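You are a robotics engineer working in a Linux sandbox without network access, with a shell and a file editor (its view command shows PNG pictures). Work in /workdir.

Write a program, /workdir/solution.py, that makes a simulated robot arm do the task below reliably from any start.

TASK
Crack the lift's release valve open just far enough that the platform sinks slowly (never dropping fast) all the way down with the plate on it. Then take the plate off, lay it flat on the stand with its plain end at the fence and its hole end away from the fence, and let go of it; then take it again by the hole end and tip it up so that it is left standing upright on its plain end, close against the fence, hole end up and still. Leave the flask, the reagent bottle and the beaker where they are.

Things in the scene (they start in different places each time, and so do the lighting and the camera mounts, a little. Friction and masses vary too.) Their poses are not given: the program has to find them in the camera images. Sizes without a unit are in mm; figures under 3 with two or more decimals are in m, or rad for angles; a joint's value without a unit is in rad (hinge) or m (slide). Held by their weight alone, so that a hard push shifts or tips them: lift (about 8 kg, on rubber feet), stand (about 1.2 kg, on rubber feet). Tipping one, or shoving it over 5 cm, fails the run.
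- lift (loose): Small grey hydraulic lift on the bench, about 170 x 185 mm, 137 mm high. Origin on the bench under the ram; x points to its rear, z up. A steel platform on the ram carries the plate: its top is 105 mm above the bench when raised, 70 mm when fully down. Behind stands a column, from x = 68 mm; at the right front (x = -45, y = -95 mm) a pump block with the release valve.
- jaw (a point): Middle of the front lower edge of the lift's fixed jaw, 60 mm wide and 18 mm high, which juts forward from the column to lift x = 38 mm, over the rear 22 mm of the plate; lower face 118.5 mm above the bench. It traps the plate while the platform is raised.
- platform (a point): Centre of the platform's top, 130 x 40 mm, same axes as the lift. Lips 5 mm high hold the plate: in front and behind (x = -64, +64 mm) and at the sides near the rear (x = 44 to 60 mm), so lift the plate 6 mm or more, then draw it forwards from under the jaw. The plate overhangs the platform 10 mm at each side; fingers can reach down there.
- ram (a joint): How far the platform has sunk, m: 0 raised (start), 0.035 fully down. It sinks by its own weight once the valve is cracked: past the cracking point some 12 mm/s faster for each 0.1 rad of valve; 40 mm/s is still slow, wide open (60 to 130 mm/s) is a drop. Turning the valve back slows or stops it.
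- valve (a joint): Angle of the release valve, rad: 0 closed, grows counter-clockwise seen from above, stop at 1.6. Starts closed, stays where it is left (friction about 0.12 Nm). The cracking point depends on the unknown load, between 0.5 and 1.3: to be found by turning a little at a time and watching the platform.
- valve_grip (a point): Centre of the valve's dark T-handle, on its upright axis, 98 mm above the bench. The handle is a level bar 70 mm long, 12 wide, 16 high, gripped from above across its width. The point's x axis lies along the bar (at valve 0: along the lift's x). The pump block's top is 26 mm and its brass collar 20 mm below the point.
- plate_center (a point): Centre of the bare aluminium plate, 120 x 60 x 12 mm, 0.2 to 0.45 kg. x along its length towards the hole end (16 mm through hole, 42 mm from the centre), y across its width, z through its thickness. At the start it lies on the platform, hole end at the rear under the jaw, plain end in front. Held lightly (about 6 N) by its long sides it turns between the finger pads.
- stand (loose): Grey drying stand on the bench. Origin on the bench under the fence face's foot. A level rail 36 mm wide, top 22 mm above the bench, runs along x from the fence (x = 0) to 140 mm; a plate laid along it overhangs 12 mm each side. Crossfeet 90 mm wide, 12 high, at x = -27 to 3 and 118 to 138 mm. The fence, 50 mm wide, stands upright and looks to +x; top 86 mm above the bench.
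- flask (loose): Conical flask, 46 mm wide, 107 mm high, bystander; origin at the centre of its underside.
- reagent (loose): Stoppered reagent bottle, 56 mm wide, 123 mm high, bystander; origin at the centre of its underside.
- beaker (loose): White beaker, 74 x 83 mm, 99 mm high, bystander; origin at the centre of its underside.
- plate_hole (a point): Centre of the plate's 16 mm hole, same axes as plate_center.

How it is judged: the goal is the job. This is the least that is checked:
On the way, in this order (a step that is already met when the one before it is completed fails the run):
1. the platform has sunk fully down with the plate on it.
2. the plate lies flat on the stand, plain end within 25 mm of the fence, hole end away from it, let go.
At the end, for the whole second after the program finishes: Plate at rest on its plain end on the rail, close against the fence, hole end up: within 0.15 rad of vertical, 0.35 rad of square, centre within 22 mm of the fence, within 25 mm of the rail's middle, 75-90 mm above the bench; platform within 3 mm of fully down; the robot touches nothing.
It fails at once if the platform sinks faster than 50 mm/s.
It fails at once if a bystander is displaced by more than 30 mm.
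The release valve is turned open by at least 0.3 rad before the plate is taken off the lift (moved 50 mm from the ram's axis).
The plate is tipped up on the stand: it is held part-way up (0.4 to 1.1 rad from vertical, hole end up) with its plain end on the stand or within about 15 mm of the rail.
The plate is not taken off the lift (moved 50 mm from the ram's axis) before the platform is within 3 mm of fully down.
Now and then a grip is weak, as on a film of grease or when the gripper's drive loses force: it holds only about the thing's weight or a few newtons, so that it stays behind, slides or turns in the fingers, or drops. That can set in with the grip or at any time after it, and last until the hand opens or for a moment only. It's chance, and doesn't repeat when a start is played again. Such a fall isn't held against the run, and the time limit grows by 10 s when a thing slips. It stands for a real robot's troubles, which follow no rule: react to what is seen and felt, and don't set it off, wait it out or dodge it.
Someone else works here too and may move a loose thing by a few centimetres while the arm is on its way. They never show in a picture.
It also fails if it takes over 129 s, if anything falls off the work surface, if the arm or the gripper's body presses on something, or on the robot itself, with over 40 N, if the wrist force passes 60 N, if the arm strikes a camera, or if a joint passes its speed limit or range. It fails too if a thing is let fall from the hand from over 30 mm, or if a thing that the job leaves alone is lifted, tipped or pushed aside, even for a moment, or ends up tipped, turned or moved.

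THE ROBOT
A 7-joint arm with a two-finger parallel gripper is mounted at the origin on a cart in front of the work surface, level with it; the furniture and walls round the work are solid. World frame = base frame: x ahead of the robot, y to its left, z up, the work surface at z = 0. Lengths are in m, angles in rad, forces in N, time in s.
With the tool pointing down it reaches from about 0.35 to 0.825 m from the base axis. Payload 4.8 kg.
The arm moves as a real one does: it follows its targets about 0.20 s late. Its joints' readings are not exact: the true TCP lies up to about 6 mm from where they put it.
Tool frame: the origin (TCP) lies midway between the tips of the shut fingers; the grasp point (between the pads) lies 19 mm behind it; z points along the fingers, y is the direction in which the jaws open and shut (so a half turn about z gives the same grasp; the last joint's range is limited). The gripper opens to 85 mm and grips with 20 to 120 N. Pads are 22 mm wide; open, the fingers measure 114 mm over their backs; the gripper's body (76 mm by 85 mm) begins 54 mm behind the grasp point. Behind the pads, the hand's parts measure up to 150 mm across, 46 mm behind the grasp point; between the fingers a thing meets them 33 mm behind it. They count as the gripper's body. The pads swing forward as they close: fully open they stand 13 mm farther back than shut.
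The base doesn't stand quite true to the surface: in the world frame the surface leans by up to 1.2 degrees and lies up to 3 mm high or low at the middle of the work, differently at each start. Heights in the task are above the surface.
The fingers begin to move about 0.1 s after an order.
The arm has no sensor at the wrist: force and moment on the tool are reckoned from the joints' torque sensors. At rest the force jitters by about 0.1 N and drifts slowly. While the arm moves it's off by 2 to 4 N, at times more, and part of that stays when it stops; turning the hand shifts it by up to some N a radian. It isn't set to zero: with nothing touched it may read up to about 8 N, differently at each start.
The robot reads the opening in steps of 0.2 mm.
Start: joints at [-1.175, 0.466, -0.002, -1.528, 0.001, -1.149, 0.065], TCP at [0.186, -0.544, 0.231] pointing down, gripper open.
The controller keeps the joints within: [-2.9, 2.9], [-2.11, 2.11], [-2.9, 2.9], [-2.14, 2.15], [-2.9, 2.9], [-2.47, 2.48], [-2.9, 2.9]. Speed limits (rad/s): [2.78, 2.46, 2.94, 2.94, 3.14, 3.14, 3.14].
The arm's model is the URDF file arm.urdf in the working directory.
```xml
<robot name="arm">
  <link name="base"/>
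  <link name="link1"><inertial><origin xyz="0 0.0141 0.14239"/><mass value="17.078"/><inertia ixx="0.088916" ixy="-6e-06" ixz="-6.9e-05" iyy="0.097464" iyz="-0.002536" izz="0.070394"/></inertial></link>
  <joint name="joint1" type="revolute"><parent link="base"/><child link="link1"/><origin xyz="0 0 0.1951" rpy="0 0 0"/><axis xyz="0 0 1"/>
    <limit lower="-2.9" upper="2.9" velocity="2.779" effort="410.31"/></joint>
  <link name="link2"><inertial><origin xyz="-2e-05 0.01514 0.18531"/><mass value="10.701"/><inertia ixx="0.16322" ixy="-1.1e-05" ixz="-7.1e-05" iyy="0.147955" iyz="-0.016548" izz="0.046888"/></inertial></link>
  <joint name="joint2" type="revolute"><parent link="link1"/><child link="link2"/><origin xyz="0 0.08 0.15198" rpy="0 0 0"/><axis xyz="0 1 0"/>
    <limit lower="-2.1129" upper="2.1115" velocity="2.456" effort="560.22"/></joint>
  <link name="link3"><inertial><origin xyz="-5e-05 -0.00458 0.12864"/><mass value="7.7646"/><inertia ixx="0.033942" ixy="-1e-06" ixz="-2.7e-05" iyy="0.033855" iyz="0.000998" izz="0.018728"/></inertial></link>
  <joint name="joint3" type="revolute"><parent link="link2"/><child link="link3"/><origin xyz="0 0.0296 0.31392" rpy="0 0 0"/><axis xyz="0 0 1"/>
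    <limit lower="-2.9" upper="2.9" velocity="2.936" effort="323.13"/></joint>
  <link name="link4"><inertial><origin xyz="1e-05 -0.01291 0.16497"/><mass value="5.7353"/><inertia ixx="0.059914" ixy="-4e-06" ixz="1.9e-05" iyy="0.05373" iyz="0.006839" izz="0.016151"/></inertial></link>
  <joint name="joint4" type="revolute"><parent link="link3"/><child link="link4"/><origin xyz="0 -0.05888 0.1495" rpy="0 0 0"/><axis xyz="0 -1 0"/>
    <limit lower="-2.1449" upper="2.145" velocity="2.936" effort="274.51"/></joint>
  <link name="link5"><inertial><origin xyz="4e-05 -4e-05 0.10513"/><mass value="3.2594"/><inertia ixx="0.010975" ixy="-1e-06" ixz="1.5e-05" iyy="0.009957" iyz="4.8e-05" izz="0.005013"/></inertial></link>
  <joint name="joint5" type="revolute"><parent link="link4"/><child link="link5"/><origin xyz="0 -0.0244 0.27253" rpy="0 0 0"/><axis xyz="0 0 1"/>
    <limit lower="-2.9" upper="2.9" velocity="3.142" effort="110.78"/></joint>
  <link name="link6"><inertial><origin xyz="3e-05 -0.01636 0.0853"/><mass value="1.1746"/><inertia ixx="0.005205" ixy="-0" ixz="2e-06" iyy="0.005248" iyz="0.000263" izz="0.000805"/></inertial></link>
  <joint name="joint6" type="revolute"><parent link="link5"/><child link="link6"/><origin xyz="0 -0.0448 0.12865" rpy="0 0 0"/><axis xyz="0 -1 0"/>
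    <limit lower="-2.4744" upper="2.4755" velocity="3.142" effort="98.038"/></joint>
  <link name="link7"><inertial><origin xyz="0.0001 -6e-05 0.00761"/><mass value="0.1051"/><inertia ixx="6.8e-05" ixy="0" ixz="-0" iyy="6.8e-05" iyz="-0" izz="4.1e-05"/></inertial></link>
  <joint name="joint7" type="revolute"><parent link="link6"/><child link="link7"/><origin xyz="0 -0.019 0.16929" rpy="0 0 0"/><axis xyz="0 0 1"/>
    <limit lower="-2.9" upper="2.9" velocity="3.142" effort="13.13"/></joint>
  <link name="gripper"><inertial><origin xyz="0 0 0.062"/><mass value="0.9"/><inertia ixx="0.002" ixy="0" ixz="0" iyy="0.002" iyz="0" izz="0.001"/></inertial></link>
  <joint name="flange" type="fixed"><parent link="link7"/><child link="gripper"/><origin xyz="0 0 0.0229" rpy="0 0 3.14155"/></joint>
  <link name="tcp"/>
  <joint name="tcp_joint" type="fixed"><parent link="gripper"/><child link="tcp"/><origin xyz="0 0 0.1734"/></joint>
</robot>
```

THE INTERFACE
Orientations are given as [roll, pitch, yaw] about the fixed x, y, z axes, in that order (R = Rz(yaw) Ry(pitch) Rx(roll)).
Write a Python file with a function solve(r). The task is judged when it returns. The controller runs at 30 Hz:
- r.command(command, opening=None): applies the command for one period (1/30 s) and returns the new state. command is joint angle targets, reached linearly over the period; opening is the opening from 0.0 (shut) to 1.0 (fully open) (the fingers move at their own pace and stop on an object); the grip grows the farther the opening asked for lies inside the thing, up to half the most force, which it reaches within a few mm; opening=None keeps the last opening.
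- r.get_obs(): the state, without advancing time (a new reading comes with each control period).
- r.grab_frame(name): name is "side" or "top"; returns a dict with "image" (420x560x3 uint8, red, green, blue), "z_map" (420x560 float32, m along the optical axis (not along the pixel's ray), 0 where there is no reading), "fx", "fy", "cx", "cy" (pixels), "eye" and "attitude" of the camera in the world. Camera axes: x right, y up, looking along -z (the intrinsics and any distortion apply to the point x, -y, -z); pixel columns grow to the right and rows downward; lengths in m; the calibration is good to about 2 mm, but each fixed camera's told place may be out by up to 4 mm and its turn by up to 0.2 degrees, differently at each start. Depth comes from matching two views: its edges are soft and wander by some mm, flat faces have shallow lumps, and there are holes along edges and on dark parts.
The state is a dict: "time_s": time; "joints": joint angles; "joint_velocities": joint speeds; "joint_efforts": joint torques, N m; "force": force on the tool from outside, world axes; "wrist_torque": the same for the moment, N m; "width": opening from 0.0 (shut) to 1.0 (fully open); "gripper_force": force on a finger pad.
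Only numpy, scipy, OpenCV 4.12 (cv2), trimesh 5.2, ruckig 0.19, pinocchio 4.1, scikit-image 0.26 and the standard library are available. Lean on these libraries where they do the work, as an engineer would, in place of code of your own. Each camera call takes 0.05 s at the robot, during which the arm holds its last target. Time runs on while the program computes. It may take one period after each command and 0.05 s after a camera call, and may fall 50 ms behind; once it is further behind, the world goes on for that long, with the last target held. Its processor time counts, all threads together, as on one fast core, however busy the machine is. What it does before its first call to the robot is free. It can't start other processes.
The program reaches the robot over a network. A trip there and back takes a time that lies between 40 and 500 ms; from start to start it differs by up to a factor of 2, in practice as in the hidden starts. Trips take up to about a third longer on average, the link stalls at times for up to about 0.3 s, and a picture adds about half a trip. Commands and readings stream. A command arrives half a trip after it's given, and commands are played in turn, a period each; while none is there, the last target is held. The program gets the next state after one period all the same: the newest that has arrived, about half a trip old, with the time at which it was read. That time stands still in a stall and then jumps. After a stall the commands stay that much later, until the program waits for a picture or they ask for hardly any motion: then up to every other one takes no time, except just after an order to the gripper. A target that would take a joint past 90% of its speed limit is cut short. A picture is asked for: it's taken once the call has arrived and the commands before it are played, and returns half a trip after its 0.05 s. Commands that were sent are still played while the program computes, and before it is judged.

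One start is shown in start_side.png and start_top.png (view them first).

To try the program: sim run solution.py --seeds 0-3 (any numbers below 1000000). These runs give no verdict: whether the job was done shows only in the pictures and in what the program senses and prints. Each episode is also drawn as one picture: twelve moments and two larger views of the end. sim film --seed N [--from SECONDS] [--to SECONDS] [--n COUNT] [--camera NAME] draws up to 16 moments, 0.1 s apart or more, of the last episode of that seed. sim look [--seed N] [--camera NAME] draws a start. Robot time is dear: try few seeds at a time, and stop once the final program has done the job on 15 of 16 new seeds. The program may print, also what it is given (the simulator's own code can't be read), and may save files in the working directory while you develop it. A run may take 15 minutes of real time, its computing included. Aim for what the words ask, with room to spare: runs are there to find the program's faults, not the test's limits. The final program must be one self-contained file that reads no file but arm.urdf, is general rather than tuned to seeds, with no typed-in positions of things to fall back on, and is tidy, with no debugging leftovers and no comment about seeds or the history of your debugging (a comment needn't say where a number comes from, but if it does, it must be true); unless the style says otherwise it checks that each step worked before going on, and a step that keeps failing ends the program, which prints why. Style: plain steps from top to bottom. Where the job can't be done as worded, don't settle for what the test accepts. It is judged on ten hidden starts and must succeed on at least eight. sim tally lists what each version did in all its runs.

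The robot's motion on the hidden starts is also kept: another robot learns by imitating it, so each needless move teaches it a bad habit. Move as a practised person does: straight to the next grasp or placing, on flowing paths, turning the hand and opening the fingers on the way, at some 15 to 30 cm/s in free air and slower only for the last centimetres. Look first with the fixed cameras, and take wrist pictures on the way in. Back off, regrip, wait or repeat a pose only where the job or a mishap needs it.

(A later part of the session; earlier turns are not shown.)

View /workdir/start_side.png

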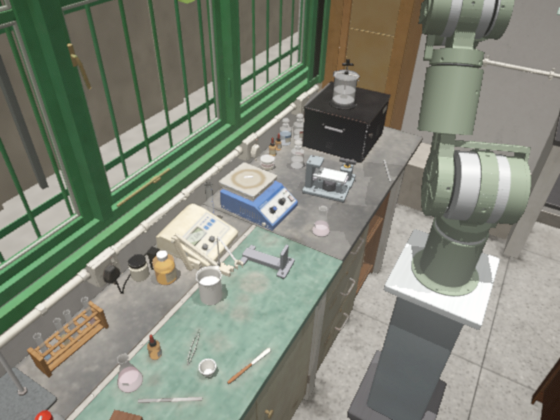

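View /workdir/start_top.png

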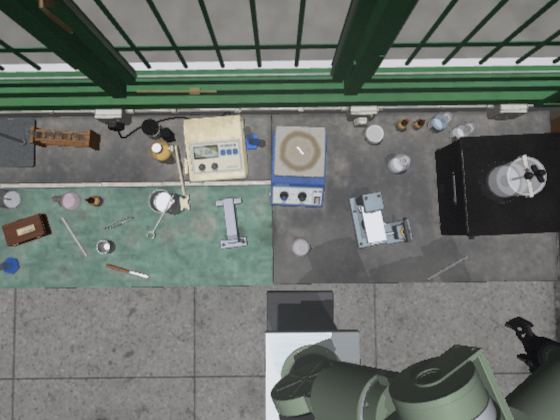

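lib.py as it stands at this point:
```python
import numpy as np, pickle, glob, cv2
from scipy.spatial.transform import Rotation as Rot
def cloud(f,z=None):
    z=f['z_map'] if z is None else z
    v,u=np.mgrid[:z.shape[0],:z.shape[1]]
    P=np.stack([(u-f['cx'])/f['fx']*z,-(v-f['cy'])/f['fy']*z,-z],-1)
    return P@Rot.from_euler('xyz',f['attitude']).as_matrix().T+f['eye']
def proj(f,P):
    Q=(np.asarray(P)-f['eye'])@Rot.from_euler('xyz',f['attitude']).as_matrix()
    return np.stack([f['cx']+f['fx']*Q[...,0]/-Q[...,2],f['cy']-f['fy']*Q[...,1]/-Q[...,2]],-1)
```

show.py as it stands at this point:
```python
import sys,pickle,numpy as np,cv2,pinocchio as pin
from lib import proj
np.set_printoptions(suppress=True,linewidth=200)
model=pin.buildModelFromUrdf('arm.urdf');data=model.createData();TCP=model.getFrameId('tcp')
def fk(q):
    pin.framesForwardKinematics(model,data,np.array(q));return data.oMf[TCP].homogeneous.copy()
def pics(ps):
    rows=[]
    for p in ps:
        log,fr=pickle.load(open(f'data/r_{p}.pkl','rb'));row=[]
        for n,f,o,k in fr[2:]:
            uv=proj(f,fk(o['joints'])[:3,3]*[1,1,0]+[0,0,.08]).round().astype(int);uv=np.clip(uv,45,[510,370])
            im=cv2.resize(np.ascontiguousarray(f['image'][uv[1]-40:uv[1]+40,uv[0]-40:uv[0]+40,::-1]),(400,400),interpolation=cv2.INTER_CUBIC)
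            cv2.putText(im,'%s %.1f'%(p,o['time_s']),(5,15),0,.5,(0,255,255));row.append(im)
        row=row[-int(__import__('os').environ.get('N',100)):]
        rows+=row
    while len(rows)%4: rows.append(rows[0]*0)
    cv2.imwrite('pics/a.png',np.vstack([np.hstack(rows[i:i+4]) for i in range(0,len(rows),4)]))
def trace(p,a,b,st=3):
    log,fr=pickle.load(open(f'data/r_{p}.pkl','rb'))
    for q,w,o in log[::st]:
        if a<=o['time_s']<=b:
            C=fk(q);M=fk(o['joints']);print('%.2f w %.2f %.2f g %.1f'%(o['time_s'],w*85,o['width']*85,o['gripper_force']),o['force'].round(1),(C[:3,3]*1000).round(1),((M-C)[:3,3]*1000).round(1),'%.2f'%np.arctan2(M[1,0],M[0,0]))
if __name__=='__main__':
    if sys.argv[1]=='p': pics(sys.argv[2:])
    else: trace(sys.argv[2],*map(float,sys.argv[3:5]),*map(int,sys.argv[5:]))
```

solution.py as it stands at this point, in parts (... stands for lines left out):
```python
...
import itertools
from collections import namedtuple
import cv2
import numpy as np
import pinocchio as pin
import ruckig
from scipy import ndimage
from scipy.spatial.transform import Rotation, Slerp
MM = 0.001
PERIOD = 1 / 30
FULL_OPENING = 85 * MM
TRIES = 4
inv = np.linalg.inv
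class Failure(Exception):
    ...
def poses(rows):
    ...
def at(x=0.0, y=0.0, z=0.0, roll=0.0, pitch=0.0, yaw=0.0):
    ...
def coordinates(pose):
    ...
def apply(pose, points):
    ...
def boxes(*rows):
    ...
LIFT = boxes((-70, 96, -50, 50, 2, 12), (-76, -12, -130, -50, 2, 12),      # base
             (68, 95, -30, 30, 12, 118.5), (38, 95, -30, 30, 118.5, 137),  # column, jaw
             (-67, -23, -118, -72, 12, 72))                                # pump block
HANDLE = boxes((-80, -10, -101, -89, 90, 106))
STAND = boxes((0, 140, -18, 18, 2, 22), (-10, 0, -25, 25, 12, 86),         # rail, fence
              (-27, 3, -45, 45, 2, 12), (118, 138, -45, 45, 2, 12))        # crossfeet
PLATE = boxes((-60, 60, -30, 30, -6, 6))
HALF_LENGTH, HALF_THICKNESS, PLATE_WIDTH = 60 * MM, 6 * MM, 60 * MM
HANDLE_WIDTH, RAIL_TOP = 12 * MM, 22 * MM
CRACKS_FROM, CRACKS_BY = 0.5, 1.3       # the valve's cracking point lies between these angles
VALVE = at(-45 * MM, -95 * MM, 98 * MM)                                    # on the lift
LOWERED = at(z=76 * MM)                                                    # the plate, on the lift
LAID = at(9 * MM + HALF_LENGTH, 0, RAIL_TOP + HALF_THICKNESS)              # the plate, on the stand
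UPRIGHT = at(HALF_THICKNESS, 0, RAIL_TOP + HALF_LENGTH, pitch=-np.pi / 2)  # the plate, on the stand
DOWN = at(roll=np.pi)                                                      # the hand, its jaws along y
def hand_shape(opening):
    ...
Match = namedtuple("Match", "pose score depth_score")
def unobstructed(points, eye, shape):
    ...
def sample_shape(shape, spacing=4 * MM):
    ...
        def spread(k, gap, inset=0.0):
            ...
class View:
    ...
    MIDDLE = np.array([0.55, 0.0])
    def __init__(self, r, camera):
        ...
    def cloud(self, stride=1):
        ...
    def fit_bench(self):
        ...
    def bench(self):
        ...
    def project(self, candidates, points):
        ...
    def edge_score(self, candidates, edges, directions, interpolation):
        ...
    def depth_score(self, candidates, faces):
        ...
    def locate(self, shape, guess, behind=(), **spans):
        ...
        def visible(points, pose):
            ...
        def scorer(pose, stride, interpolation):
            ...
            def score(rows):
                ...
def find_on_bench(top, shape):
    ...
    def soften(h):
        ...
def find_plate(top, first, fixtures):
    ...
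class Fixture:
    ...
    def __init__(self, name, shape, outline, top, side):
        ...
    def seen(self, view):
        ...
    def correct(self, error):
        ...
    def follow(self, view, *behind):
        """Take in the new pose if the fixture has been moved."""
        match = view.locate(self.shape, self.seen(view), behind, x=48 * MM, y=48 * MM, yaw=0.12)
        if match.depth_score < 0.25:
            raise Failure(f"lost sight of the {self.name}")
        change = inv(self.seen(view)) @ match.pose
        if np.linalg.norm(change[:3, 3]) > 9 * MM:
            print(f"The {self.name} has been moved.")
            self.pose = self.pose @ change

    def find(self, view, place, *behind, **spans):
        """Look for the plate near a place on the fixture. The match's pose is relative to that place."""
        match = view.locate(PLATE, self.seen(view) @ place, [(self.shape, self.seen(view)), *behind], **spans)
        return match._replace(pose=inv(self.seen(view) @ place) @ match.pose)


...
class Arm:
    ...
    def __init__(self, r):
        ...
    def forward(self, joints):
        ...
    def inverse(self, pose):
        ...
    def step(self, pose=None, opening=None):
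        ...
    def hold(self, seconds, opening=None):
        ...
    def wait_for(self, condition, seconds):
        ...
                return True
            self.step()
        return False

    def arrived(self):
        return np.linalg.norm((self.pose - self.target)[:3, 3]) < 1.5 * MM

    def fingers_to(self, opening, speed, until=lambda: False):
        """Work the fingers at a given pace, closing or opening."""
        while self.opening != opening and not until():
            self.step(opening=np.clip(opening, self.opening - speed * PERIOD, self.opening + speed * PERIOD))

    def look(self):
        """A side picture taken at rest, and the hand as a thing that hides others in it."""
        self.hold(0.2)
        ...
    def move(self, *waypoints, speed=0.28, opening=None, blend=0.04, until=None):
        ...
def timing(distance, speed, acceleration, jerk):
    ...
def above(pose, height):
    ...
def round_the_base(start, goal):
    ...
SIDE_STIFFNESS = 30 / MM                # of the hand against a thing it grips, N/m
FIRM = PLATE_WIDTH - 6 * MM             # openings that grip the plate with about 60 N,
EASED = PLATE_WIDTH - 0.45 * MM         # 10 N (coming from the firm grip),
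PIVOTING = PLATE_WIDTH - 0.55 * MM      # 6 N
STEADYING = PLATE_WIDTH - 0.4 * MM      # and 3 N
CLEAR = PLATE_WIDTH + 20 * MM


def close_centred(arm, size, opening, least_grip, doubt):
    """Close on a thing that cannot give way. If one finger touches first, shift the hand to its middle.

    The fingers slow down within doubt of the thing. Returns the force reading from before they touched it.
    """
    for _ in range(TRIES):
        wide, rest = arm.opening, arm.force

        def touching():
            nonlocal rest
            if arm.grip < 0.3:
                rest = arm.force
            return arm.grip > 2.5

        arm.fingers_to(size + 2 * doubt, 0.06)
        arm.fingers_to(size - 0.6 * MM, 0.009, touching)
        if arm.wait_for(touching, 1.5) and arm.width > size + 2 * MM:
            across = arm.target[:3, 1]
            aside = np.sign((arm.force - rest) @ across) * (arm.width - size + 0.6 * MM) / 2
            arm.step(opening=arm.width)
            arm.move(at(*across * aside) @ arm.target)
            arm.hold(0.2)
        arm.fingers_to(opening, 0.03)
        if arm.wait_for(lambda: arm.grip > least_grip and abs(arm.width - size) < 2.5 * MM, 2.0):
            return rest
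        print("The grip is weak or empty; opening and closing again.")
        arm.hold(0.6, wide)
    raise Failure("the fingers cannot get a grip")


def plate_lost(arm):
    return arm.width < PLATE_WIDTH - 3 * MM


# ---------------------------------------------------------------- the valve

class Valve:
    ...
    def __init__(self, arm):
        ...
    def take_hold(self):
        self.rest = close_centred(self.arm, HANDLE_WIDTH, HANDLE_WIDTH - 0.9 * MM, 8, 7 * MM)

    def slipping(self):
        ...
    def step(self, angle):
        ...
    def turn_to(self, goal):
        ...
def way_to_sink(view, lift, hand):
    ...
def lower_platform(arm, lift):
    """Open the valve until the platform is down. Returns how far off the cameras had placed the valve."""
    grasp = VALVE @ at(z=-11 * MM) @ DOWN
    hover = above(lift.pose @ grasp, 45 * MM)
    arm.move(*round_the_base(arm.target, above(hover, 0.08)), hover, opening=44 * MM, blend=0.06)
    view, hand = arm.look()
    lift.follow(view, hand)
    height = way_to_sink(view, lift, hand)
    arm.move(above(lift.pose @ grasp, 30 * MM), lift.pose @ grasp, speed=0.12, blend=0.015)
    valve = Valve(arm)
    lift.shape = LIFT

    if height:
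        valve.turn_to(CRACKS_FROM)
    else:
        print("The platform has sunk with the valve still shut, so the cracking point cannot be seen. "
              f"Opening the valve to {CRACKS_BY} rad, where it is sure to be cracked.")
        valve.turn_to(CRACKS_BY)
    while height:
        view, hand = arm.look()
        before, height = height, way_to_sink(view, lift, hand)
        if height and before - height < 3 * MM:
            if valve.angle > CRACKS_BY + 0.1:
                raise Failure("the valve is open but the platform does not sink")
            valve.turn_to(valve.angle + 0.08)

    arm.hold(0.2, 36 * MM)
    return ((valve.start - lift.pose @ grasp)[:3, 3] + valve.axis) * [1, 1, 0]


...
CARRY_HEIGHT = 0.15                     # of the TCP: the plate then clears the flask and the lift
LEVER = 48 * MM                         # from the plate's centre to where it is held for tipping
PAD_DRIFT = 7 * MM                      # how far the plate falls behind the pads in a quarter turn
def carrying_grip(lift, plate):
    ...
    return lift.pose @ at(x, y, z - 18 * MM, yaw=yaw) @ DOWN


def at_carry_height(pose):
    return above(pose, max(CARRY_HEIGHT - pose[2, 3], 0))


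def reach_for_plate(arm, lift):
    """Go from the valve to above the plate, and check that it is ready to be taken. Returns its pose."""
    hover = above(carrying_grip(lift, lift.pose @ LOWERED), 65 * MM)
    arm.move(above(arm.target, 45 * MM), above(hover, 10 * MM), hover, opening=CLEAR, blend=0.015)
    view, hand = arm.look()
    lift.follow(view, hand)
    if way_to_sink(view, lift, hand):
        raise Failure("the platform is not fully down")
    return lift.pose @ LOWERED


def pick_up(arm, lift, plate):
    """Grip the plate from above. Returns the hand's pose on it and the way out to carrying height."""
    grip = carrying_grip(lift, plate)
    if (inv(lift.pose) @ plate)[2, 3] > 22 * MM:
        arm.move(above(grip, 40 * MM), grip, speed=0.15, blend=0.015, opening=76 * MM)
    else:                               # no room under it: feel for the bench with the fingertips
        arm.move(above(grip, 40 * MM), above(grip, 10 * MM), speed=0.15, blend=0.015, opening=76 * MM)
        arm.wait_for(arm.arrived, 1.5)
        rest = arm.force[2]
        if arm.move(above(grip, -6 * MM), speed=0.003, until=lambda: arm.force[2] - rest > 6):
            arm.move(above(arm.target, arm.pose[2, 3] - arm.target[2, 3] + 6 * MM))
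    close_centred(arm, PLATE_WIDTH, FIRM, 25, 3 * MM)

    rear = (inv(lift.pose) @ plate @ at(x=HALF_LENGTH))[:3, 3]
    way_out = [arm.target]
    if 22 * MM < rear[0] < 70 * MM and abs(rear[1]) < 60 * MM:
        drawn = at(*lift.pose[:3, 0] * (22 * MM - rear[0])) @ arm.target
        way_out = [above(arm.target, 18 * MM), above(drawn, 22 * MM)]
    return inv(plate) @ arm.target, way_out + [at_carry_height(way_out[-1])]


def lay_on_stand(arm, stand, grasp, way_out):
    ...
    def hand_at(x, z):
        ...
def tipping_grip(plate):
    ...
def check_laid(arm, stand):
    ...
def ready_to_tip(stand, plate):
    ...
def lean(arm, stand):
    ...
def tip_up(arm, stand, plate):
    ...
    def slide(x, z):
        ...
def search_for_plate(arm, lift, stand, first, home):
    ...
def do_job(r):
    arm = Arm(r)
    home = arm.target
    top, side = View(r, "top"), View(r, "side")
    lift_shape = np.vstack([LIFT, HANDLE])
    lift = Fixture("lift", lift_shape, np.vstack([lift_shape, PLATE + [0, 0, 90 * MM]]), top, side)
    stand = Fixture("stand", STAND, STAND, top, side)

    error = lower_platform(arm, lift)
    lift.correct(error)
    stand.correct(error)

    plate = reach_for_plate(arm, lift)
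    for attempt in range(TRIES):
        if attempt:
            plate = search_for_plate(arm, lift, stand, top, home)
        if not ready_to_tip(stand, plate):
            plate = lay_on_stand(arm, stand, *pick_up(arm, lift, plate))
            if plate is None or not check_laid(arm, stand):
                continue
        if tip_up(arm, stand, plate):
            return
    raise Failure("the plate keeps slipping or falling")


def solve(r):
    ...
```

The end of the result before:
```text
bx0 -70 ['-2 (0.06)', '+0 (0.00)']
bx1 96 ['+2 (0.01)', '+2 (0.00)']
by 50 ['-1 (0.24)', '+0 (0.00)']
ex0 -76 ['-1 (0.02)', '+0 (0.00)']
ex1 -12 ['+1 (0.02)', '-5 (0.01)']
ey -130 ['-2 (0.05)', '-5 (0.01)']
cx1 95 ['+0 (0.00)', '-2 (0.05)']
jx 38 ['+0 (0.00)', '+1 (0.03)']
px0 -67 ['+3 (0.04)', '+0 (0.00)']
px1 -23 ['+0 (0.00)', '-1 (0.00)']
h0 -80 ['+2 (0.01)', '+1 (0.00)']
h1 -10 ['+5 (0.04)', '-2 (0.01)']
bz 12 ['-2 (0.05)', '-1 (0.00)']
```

```bash
cd /workdir; python - <<'E'
s=open('solution.py').read()
def sub(a,b):
    global s
    assert s.count(a)==1,(a,s.count(a)); s=s.replace(a,b)
a=s.index('        """Take in the new pose if');b=s.index('    def find(self, view')
s=s[:a]+'''        """Take in the new pose if the fixture has been moved. A shift, then a turn, must fit clearly better."""
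        seen = self.seen(view)
        best = view.locate(self.shape, seen, behind, x=2 * MM, y=2 * MM)
        shifted = view.locate(self.shape, seen, behind, x=52 * MM, y=52 * MM)
        if shifted.score > best.score + 0.1 and np.linalg.norm((shifted.pose - seen)[:3, 3]) > 9 * MM:
            print(f"The {self.name} has been moved.")
            turned = view.locate(self.shape, shifted.pose, behind, x=20 * MM, y=20 * MM, yaw=0.24)
            best = turned if turned.score > shifted.score + 0.15 else shifted
            self.pose = self.pose @ inv(seen) @ best.pose
        if best.depth_score < 0.25:
            raise Failure(f"lost sight of the {self.name}")

'''+s[b:]
a=s.index('def close_centred');b=s.index('def plate_lost')
s=s[:a]+'''def close_centred(arm, size, opening):
    """Close on a thing that cannot give way. If one finger touches first, shift the hand to its middle.

    Until they touch, the fingers are never ordered far beyond where they were last seen, which bounds
    the force of that touch however late the readings come. Returns the force reading from before it.
    """
    for _ in range(TRIES):
        wide, rest = arm.opening, arm.force
        for _ in range(round(6 / PERIOD)):
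            if arm.grip < 0.3:
                rest = arm.force
            if arm.grip > 2 or arm.width < size + MM:
                break
            lead = np.interp(arm.width - size, [15 * MM, 22 * MM], [2.6 * MM, 6 * MM])
            arm.step(opening=np.clip(arm.width - lead, max(arm.opening - 0.6 * MM, opening), arm.opening))
        if arm.width > size + 2 * MM:
            across = arm.target[:3, 1]
            aside = np.sign((arm.force - rest) @ across) * (arm.width - size) / 2
            arm.step(opening=arm.width)
            arm.move(at(*across * aside) @ arm.target)
            arm.hold(0.2)
        arm.fingers_to(opening, 0.03)
        if arm.wait_for(lambda: arm.grip > 12 and abs(arm.width - size) < 2.5 * MM, 2.0):
            return rest
        print("The grip is weak or empty; opening and closing again.")
        arm.hold(0.8, wide)
    raise Failure("the fingers cannot get a grip")


'''+s[b:]
sub('HANDLE_WIDTH - 0.9 * MM, 8, 7 * MM)','HANDLE_WIDTH - 0.7 * MM)')
sub('FIRM, 25, 3 * MM)','FIRM)')
sub('''    def fingers_to(self, opening, speed, until=lambda: False):
        """Work the fingers at a given pace, closing or opening."""
        while self.opening != opening and not until():''','''    def fingers_to(self, opening, speed):
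        """Work the fingers at a given pace, closing or opening."""
        while self.opening != opening:''')
sub('lift.pose @ grasp, speed=0.12, blend=0.015)','lift.pose @ grasp, speed=0.12, blend=0.015, opening=36 * MM)')
sub('''arm.move(above(grip, 40 * MM), grip, speed=0.15, blend=0.015, opening=76 * MM)''','''arm.move(above(grip, 40 * MM), grip, speed=0.15, blend=0.015, opening=PLATE_WIDTH + 2 * doubt)''')
sub('''def pick_up(arm, lift, plate):
    """Grip the plate from above. Returns''','''def pick_up(arm, lift, plate, doubt):
    """Grip the plate, whose place is known to within doubt.

    Returns''')
sub('''way out to carrying height."""''','''way out to carrying height.
    """''')
sub('*pick_up(arm, lift, plate))','*pick_up(arm, lift, plate, 9 * MM if attempt else 5 * MM))')
sub('def reach_for_plate(arm, lift):','def reach_for_plate(arm, lift, stand):')
sub('reach_for_plate(arm, lift)\n','reach_for_plate(arm, lift, stand)\n')
sub('''    lift.follow(view, hand)
    if way_to_sink''','''    lift.follow(view, hand)
    stand.follow(view, hand)
    if way_to_sink''')
open('solution.py','w').write(s)
E
cat > tune3.py <<'E'
import sys,pickle,glob,numpy as np,cv2,solution as S,time
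from solution import *
from show import fk
class F:
    def __init__(s,f): s.f=f
    def grab_frame(s,n): return s.f
V=lambda x:View(F(x[1]),x[0])
loc=View.locate
def locate(self,shape,guess,*a,**k):
    m=loc(self,shape,guess,*a,**k); d=(coordinates(inv(guess)@m.pose)*1000).round().astype(int)[[0,1,5]];print(d,'%.2f/%.2f'%m[1:],end=' ');return m
for p in sorted(glob.glob('old/*')):
    log,fr=pickle.load(open(p,'rb'));vs=[V(x) for x in fr];View.locate=loc;st=Fixture('s',STAND,STAND,vs[0],vs[1]);View.locate=locate;print(p)
    for k in range(3,min(6,len(fr))):
        o=fr[k][2];hand=(hand_shape(o['width']*.085),fk(o['joints']));beh=[hand]
        if k==4: beh.append((PLATE,hand[1]@inv(at(-8*MM,0,-18*MM)@DOWN)))
        if k==5: beh.append((PLATE,st.seen(vs[k])@LAID))
        st.follow(vs[k],*beh);print()
E
python tune3.py
```

```text
old/a_r_0.4554.pkl
[-5 -1  0] 1.10/0.42 [-16  20   0] 1.79/0.56 The s has been moved.
[ -2   0 -23] 1.81/0.54 
[-2 -1  0] 1.59/0.62 [-3 -5  0] 1.60/0.62 
[ 0 -1  0] 1.90/0.59 [ 0 -1  0] 1.90/0.60 
old/a_r_0.4598.pkl
[0 0 0] 1.92/0.41 [0 0 0] 1.94/0.41 
[1 1 0] 1.94/0.56 [1 1 0] 1.94/0.56 
[ 1 -4  0] 1.95/0.51 [  5 -11   0] 1.98/0.60 
old/a_r_0.4632.pkl
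[0 0 0] 1.89/0.75 [0 0 0] 1.89/0.75 
[-2 -4  0] 1.27/0.52 [18 -6  0] 1.99/0.71 The s has been moved.
[0 0 0] 2.00/0.72 
[0 1 0] 2.00/0.62 [0 1 0] 1.99/0.63 
old/a_r_0.5020.pkl
[0 0 0] 2.01/0.65 [0 0 0] 2.01/0.65 
[0 0 0] 1.61/0.67 [0 0 0] 1.61/0.67 
old/b_r_0.4554.pkl
[-5 -5  0] 1.09/0.36 [-15  19   0] 1.78/0.56 The s has been moved.
[0 0 0] 1.80/0.57 
[ 0 -4  0] 1.62/0.58 [ 1 -1  0] 1.63/0.63 
[ 0 -1  0] 1.94/0.58 [ 0 -1  0] 1.93/0.57 
old/b_r_0.4598.pkl
[-1 -1  0] 1.99/0.47 [ 0 -2  0] 2.02/0.50 
[ 0 -1  0] 1.97/0.66 [-1 -1  0] 1.97/0.66 
[ 0 -4  0] 2.01/0.53 [ 0 -4  0] 2.00/0.53 
old/b_r_0.4632.pkl
[0 0 0] 1.89/0.75 [0 0 0] 1.89/0.75 
[-2 -4  0] 1.27/0.52 [18 -6  0] 1.99/0.71 The s has been moved.
[0 0 0] 2.00/0.72 
[0 1 0] 2.00/0.62 [0 1 0] 1.99/0.63 
old/b_r_0.4884.pkl
[0 0 0] 2.05/0.72 [0 0 0] 2.05/0.72 
[ 1 -1  0] 1.65/0.69 [ 1 -1  0] 1.65/0.69 
[0 0 0] 1.78/0.71 [0 0 0] 1.78/0.70 
old/b_r_0.5020.pkl
[0 0 0] 2.00/0.65 [0 0 0] 2.00/0.65 
[0 0 0] 1.58/0.64 [0 0 0] 1.59/0.65 
[ 2 -1  0] 1.61/0.70 [1 0 0] 1.57/0.64
```

```bash
cd /workdir; sed -i 's/shifted.score > best.score + 0.1 and/shifted.score > best.score + 0.2 and/' solution.py; sim run dev.py --seeds 7-12 | grep -v -e '  0.0  ' -e 'has sunk' -e drawn
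```

```text
seed 7: stopped at 40.70 s: the force at the wrist passed 60 N (40.7 s, 2.15 s of it while the program computed)
  peaks (forces smoothed over 0.04 s; joint_speed as a share of its limit): {'wrist_N': 69.06, 'joint_speed': 0.59}
  printed:
    5.6    side lift x=0 y=0 s 1.83 d 0.58
    5.6    side lift x=0 y=0 s 1.83 d 0.56
    5.6    side plate z=-17 s 2.08 d 0.77
    9.7 close_centred peak 17 
    13.8 lower_platform peak 36 [1.8 4.8 0. ]
    15.6    side lift x=-1 y=0 s 1.83 d 0.60
    15.6    side lift x=-1 y=0 s 1.82 d 0.59
    15.6    side stand x=0 y=0 s 1.91 d 0.43
    15.6    side stand x=0 y=0 s 1.91 d 0.43
    15.6    side plate z=-18 s 1.70 d 0.60
    18.7 close_centred peak 12 
    22.0    side stand x=1 y=-1 s 1.68 d 0.58
    22.0    side stand x=1 y=-1 s 1.68 d 0.58
    24.1 lay_on_stand peak 18 
    25.2    side stand x=1 y=-2 s 1.80 d 0.49
    25.2    side stand x=1 y=-1 s 1.82 d 0.53
    25.2    side plate x=-26 y=-3 s 2.06 d 0.49
    25.2 The plate is not where it should be; looking for it.
    28.9    top lift x=-1 y=0 s 2.16 d 0.48
    28.9    top lift x=-1 y=0 s 2.16 d 0.48
    28.9    top stand x=0 y=1 s 1.48 d 0.42
    28.9    top stand x=0 y=14 s 1.87 d 0.41
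    28.9 The stand has been moved.
    28.9    top stand x=0 y=0 yaw=4 s 1.87 d 0.41
    28.9    top plate x=1 y=-2 yaw=37 s 3.34 d 0.86
    28.9    top plate x=0 y=0 yaw=0 s 3.31 d 0.85
    28.9    top plate x=20 y=1 yaw=71 s 2.93 d 0.80
    28.9    top plate x=2 y=0 yaw=-22 s 2.95 d 0.79
    28.9    top plate x=-21 y=0 yaw=4 s 2.40 d 0.73
    28.9    top plate x=-9 y=0 yaw=19 s 2.99 d 0.85
    28.9    top plate x=1 y=2 yaw=-26 s 1.57 d 0.62
    28.9    top plate x=1 y=2 yaw=-22 s 2.24 d 0.54
    37.3 close_centred peak 18 
    39.0    side stand x=-1 y=-7 s 1.48 d 0.43
    39.0    side stand x=22 y=-41 s 1.28 d 0.34
    data/r_0.4724.pkl
seed 8: ran (33.52 s, 0.74 s of it while the program computed)
  peaks (forces smoothed over 0.04 s; joint_speed as a share of its limit): {'wrist_N': 29.09, 'joint_speed': 0.63}; upsets: ['stand was moved 16 mm at 20.1 s']
  printed:
    3.6    side lift x=0 y=0 s 1.68 d 0.47
    3.6    side lift x=0 y=0 s 1.68 d 0.47
    3.6    side plate z=-16 s 2.06 d 0.46
    8.1 close_centred peak 22 
    12.1 lower_platform peak 32 [3.6 4.3 0. ]
    13.9    side lift x=-1 y=2 s 1.57 d 0.50
    13.9    side lift x=-1 y=2 s 1.56 d 0.50
    13.9    side stand x=0 y=0 s 1.89 d 0.59
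    13.9    side stand x=0 y=0 s 1.89 d 0.59
    13.9    side plate z=-15 s 1.57 d 0.45
    17.4 close_centred peak 13 
    20.5    side stand x=3 y=2 s 1.07 d 0.52
    20.5    side stand x=9 y=13 s 1.51 d 0.68
    20.5 The stand has been moved.
    20.5    side stand x=0 y=0 yaw=11 s 1.52 d 0.68
    22.9 lay_on_stand peak 26 
    24.0    side stand x=-1 y=-1 s 1.75 d 0.54
    24.0    side stand x=-1 y=-1 s 1.75 d 0.54
    24.0    side plate x=4 y=-3 s 2.08 d 0.68
    29.6    side plate y=-4 z=2 pitch=-7 s 2.05 d 0.61
    31.6    side plate y=-2 z=1 pitch=22 s 1.52 d 0.61
    31.6 The plate stands on the stand, seen 0.02 rad from upright.
    31.6 tip_up peak 19 
    data/r_0.4681.pkl
seed 9: ran (35.26 s, 0.83 s of it while the program computed)
  peaks (forces smoothed over 0.04 s; joint_speed as a share of its limit): {'wrist_N': 26.79, 'joint_speed': 0.6}; upsets: ['stand was moved 22 mm at 23.6 s']
  printed:
    5.5    side lift x=0 y=0 s 1.80 d 0.61
    5.5    side lift x=0 y=0 s 1.80 d 0.61
    5.5    side plate z=-17 s 1.89 d 0.64
    11.1 close_centred peak 21 
    15.2 lower_platform peak 23 [-0.6  0.7 -0. ]
    16.9    side lift x=0 y=0 s 1.72 d 0.52
    16.9    side lift x=0 y=0 s 1.72 d 0.52
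    16.9    side stand x=1 y=-1 s 1.75 d 0.47
    16.9    side stand x=1 y=0 s 1.78 d 0.47
    16.9    side plate z=-18 s 1.81 d 0.68
    20.7 close_centred peak 20 
    24.1    side stand x=-7 y=-6 s 1.08 d 0.47
    24.1    side stand x=-19 y=-8 s 1.52 d 0.59
    24.1 The stand has been moved.
    24.1    side stand x=-1 y=-1 yaw=19 s 1.53 d 0.56
    26.5 lay_on_stand peak 37 
    27.6    side stand x=0 y=-5 s 1.72 d 0.56
    27.6    side stand x=0 y=-11 s 1.73 d 0.62
    27.6    side plate x=2 y=2 s 1.94 d 0.43
    33.3 Giving up: a thing I need to see is hidden from the camera.
    data/r_0.4748.pkl
seed 10: ran (34.42 s, 1.15 s of it while the program computed)
  peaks (forces smoothed over 0.04 s; joint_speed as a share of its limit): {'wrist_N': 27.33, 'joint_speed': 0.63}
  printed:
    4.2    side lift x=0 y=-2 s 1.49 d 0.52
    4.2    side lift x=0 y=-2 s 1.49 d 0.52
    4.2    side plate z=-23 s 1.44 d 0.58
    10.1 close_centred peak 24 
    14.1 lower_platform peak 29 [ 6.3 -4.   0. ]
    15.9    side lift x=0 y=1 s 1.54 d 0.55
    15.9    side lift x=0 y=4 s 1.54 d 0.54
    15.9    side stand x=-2 y=1 s 1.51 d 0.61
    15.9    side stand x=-2 y=1 s 1.51 d 0.61
    15.9    side plate z=-15 s 1.55 d 0.35
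    19.7 close_centred peak 14 
    22.9    side stand x=0 y=-3 s 1.29 d 0.60
    22.9    side stand x=0 y=-3 s 1.29 d 0.60
    25.3 lay_on_stand peak 21 
    26.4    side stand x=0 y=-6 s 1.36 d 0.57
    26.4    side stand x=0 y=-6 s 1.36 d 0.58
    26.4    side plate x=4 y=-5 s 2.03 d 0.79
    32.4 Giving up: a thing I need to see is hidden from the camera.
    data/r_0.4913.pkl
seed 11: ran (36.83 s, 0.94 s of it while the program computed)
  peaks (forces smoothed over 0.04 s; joint_speed as a share of its limit): {'wrist_N': 31.12, 'joint_speed': 0.59}
  printed:
    4.0    side lift x=0 y=2 s 1.68 d 0.53
    4.0    side lift x=0 y=2 s 1.67 d 0.53
    4.0    side plate z=-16 s 1.86 d 0.57
    10.1 close_centred peak 12 
    14.2 lower_platform peak 31 [ 6.  -1.4  0. ]
    15.9    side lift x=1 y=-4 s 1.69 d 0.55
    15.9    side lift x=1 y=-4 s 1.69 d 0.55
    15.9    side stand x=-1 y=0 s 1.53 d 0.64
    15.9    side stand x=-1 y=-1 s 1.53 d 0.64
    15.9    side plate z=-16 s 1.75 d 0.51
    20.2 close_centred peak 12 
    23.4    side stand x=-2 y=0 s 1.56 d 0.67
    23.4    side stand x=-2 y=0 s 1.56 d 0.67
    25.8 lay_on_stand peak 22 
    26.9    side stand x=2 y=-6 s 1.79 d 0.70
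    26.9    side stand x=2 y=-6 s 1.72 d 0.70
    26.9    side plate x=5 y=-4 s 2.04 d 0.77
    32.7    side plate y=-10 z=-3 pitch=-11 s 1.93 d 0.74
    34.7    side plate y=-8 z=-2 pitch=-15 s 1.99 d 0.49
    34.7 The plate stands on the stand, seen 0.02 rad from upright.
    34.7 tip_up peak 21 
    data/r_0.4504.pkl
seed 12: ran (34.58 s, 0.5 s of it while the program computed)
  peaks (forces smoothed over 0.04 s; joint_speed as a share of its limit): {'wrist_N': 44.61, 'joint_speed': 0.59}
  printed:
    4.9    side lift x=0 y=0 s 1.98 d 0.57
    4.9    side lift x=0 y=0 s 1.98 d 0.57
    4.9    side plate z=-17 s 1.97 d 0.50
    9.5 close_centred peak 30 
    13.6 lower_platform peak 44 [2.  2.5 0. ]
    15.3    side lift x=-1 y=0 s 1.97 d 0.58
    15.3    side lift x=-1 y=0 s 1.97 d 0.58
    15.3    side stand x=0 y=0 s 2.00 d 0.51
    15.3    side stand x=-1 y=2 s 2.03 d 0.53
    15.3    side plate z=-16 s 2.05 d 0.63
    18.5 close_centred peak 9 
    21.8    side stand x=0 y=0 s 2.09 d 0.68
    21.8    side stand x=0 y=0 s 2.09 d 0.68
    23.9 lay_on_stand peak 25 
    25.0    side stand x=3 y=-4 s 2.06 d 0.64
    25.0    side stand x=4 y=-9 s 2.09 d 0.65
    25.0    side plate x=0 y=-1 s 2.51 d 0.58
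    30.6    side plate y=-2 z=3 pitch=-56 s 1.84 d 0.59
    32.6    side plate y=-4 z=-2 pitch=22 s 1.56 d 0.49
    32.6 The plate stands on the stand, seen 0.02 rad from upright.
    32.6 tip_up peak 20 
    data/r_0.4461.pkl
6 run
```

```bash
cd /workdir; for f in data/r_*; do cp $f old/c_$(basename $f); done; cat > ov.py <<'E'
import sys,pickle,numpy as np,cv2
from lib import proj
from show import fk
rows=[]
for a in sys.argv[1:]:
    p,ks=a.split(':');log,fr=pickle.load(open(f'data/r_{p}.pkl','rb'));o=fr[4][2];c=fk(o['joints'])[:3,3]*[1,1,0]+[0,0,.06]
    for k in map(int,ks.split(',')):
        n,f,o,_=fr[k];uv=np.clip(proj(f,c).round().astype(int),45,[510,370])
        im=cv2.resize(np.ascontiguousarray(f['image'][uv[1]-40:uv[1]+40,uv[0]-40:uv[0]+40,::-1]),(480,480),interpolation=cv2.INTER_CUBIC);cv2.putText(im,'%s %.1f'%(p,o['time_s']),(5,15),0,.5,(0,255,255));rows.append(im)
while len(rows)%4: rows.append(rows[0]*0)
cv2.imwrite('pics/a.png',np.vstack([np.hstack(rows[i:i+4]) for i in range(0,len(rows),4)]))
E
python ov.py 0.4724:0,4,5,6,7 0.4748:4,5,6 0.4913:5,6 0.4504:6,7; python show.py t 0.4461 9 14 5; python show.py t 0.4504 5 10.3 6
```

View /workdir/pics/a.png

```text
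9.02 w 15.07 20.07 g 0.0 [2.8 1.8 0.4] [394.1 188.7  83.3] [-1.1 -3.   0. ] -0.11
9.18 w 11.30 20.07 g 0.0 [2.6 1.3 1.5] [394.1 188.7  83.3] [-1.8 -1.5  0. ] -0.11
9.35 w 11.30 16.22 g 1.8 [ 2.2 -2.6  2.6] [394.1 188.7  83.3] [-0.2  0.3  0.6] -0.11
9.53 w 11.30 12.04 g 35.9 [  2.2 -16.8  31.5] [394.  188.3  83.3] [-0.4 -0.3  0.2] -0.11
9.69 w 11.30 12.04 g 36.4 [  2.  -16.8  31.5] [394.  187.5  83.3] [-0.4  0.5  0.2] -0.11
9.84 w 11.30 12.04 g 36.4 [  2.1 -16.9  31.6] [393.9 187.4  83.3] [-0.3  0.6  0.2] -0.11
10.03 w 11.30 12.04 g 36.6 [  1.6 -16.5  31.2] [393.9 187.3  83.3] [-0.3  0.6  0.2] -0.10
10.18 w 11.30 12.04 g 36.7 [  1.8 -17.2  29.9] [393.9 187.3  83.3] [-0.3  0.6  0.2] -0.08
10.32 w 11.30 12.04 g 36.8 [  2.9 -17.5  29.5] [393.9 187.3  83.3] [-0.3  0.6  0.2] -0.07
10.53 w 11.30 12.04 g 37.0 [  1.3 -19.3  30.7] [393.9 187.3  83.3] [-0.4  0.6  0.2] -0.04
10.69 w 11.30 12.04 g 37.1 [  0.9 -19.9  31.5] [393.9 187.2  83.3] [-0.4  0.7  0.1] -0.02
10.86 w 11.30 12.04 g 36.7 [ -1.1 -18.   30.3] [393.9 187.1  83.3] [-0.3  0.7  0.2] -0.00
11.03 w 11.30 12.04 g 36.8 [ -2.  -19.1  30.1] [393.9 187.   83.3] [-0.3  0.7  0.2] 0.02
11.15 w 11.30 12.04 g 36.9 [ -2.6 -20.3  29.5] [394.  186.9  83.3] [-0.3  0.8  0.2] 0.05
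11.30 w 11.30 12.04 g 37.0 [ -2.2 -22.4  30.7] [394.  186.8  83.3] [-0.4  1.   0.2] 0.08
11.53 w 11.30 12.04 g 37.3 [  0.3 -24.1  33.2] [394.  186.6  83.3] [-0.4  1.1  0.2] 0.14
11.69 w 11.30 12.04 g 37.0 [ -0.5 -19.   30.7] [394.1 186.4  83.3] [-0.4  1.1  0.2] 0.19
11.85 w 11.30 12.04 g 37.2 [ -0.2 -24.5  31.9] [394.2 186.3  83.3] [-0.5  1.2  0.2] 0.26
12.02 w 11.30 12.04 g 37.2 [  2.3 -25.6  30.4] [394.3 186.2  83.3] [-0.6  1.2  0.2] 0.34
12.18 w 11.30 12.04 g 37.2 [  2.6 -28.9  28.6] [394.4 186.   83.3] [-0.7  1.2  0.2] 0.45
12.36 w 11.30 12.04 g 37.2 [  4.  -29.4  28.1] [394.5 185.9  83.3] [-0.8  1.2  0.2] 0.56
12.53 w 11.30 12.04 g 37.0 [  4.5 -29.8  26.3] [394.7 185.7  83.3] [-0.8  1.1  0.2] 0.68
12.63 w 11.30 12.04 g 37.3 [  6.5 -31.2  24.4] [394.9 185.7  83.3] [-0.9  1.2  0.2] 0.76
12.85 w 11.30 12.04 g 36.7 [  8.8 -27.4  24.1] [394.9 185.6  83.3] [-0.8  0.9  0.3] 0.91
13.02 w 11.30 12.04 g 36.6 [ 11.8 -26.4  24.3] [395.  185.6  83.3] [-0.7  0.8  0.3] 1.02
13.17 w 11.30 12.04 g 36.5 [ 13.4 -25.2  23.5] [395.  185.6  83.3] [-0.6  0.7  0.3] 1.11
13.36 w 11.30 12.04 g 36.5 [ 15.1 -24.8  22.6] [395.  185.6  83.3] [-0.5  0.6  0.3] 1.17
13.52 w 36.00 12.04 g 36.4 [ 15.4 -24.5  22.8] [395.  185.6  83.3] [-0.5  0.6  0.3] 1.19
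13.69 w 36.37 12.04 g 36.4 [ 15.5 -24.8  23. ] [395.  185.6  84.9] [-0.5  0.6 -1.3] 1.19
13.86 w 39.70 32.77 g 0.0 [2.  3.7 0.6] [395.  185.6  98.8] [ -0.7   0.8 -15.3] 1.19
5.08 w 36.00 43.98 g 0.0 [ 1.5  1.9 -0.5] [ 411.9 -278.5   99.2] [ 0.3  0.1 34.1] -0.18
5.30 w 36.00 42.81 g 0.0 [ 0.7  2.1 -0.6] [ 411.9 -278.5   88.3] [ 0.5 -0.1 42.9] -0.18
5.52 w 33.60 36.95 g 0.0 [-0.3  1.9 -1.7] [ 411.9 -278.5   88.1] [ 1.2 -0.4 28.6] -0.18
5.71 w 30.00 35.95 g 0.0 [ 0.5  1.  -2.3] [ 411.9 -278.5   88.1] [-1.3  1.1  6. ] -0.18
5.91 w 29.45 34.95 g 0.0 [ 1.3 -0.6  0.1] [ 411.9 -278.5   88.1] [-1.5  1.3 -2.3] -0.18
6.10 w 26.94 31.27 g 0.0 [ 0.1  0.1 -0.3] [ 411.9 -278.5   88.1] [-0.7  0.4 -1.8] -0.18
6.30 w 25.91 29.93 g 0.0 [-0.8  1.   0.1] [ 411.9 -278.5   88.1] [ 0.2 -0.1  0. ] -0.18
6.51 w 24.79 27.59 g 0.0 [-0.6  1.1 -0. ] [ 411.9 -278.5   88.1] [ 0.4 -0.2  0.4] -0.18
6.67 w 23.82 25.92 g 0.0 [-0.5  1.  -0. ] [ 411.9 -278.5   88.1] [ 0.4 -0.2  0.4] -0.18
6.92 w 22.98 25.25 g 0.0 [-0.6  1.1 -0.2] [ 411.9 -278.5   88.1] [ 0.4 -0.2  0.4] -0.18
7.03 w 22.15 24.58 g 0.0 [-0.6  1.1 -0.2] [ 411.9 -278.5   88.1] [ 0.4 -0.2  0.4] -0.18
7.32 w 20.64 23.24 g 0.0 [-0.8  1.4 -0.1] [ 411.9 -278.5   88.1] [-0.5  0.3 -0. ] -0.18
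7.50 w 19.81 22.41 g 0.0 [-0.5  1.3 -0. ] [ 411.9 -278.5   88.1] [-0.5  0.3 -0. ] -0.18
7.72 w 18.80 21.07 g 0.0 [-0.5  1.4  0. ] [ 411.9 -278.5   88.1] [-0.5  0.3 -0. ] -0.18
7.91 w 17.80 20.23 g 0.0 [-0.5  1.2 -0.1] [ 411.9 -278.5   88.1] [-0.5  0.3 -0. ] -0.18
8.09 w 17.13 19.56 g 0.0 [-0.5  1.2 -0. ] [ 411.9 -278.5   88.1] [-0.5  0.3 -0. ] -0.18
8.31 w 15.46 18.06 g 0.0 [-0.4  1.2 -0.2] [ 411.9 -278.5   88.1] [-0.5  0.3 -0. ] -0.18
8.51 w 14.62 17.22 g 0.0 [-0.5  1.2 -0.2] [ 411.9 -278.5   88.1] [-0.5  0.3 -0. ] -0.18
8.72 w 13.45 15.72 g 0.0 [-0.5  1.3 -0.2] [ 411.9 -278.5   88.1] [-0.5  0.3 -0. ] -0.18
8.92 w 12.62 14.88 g 0.0 [-0.5  1.1 -0.1] [ 411.9 -278.5   88.1] [-0.5  0.3 -0. ] -0.18
9.11 w 11.95 14.55 g 0.8 [-1.  -0.6  0. ] [ 411.9 -278.5   88.1] [-0.5  0.3 -0. ] -0.18
9.31 w 14.05 13.04 g 11.1 [-3.  -8.4  2.1] [ 411.7 -279.1   88.1] [-0.4  0.8 -0. ] -0.18
9.48 w 14.05 12.54 g 20.3 [-3.5 -8.7  3.9] [ 411.7 -279.5   88.1] [-0.3  1.2 -0. ] -0.18
9.69 w 11.30 14.05 g 2.4 [-1.6 -3.4  0.9] [ 411.7 -279.5   88.1] [-0.3  1.2 -0. ] -0.18
9.91 w 11.30 14.05 g 1.3 [0.4 3.9 1.1] [ 411.7 -279.5   88.1] [-0.7  0.7 -0.1] -0.18
10.11 w 11.30 13.21 g 7.6 [2.1 9.6 2.5] [ 411.7 -279.5   88.1] [-0.7  0.7 -0.1] -0.18
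```

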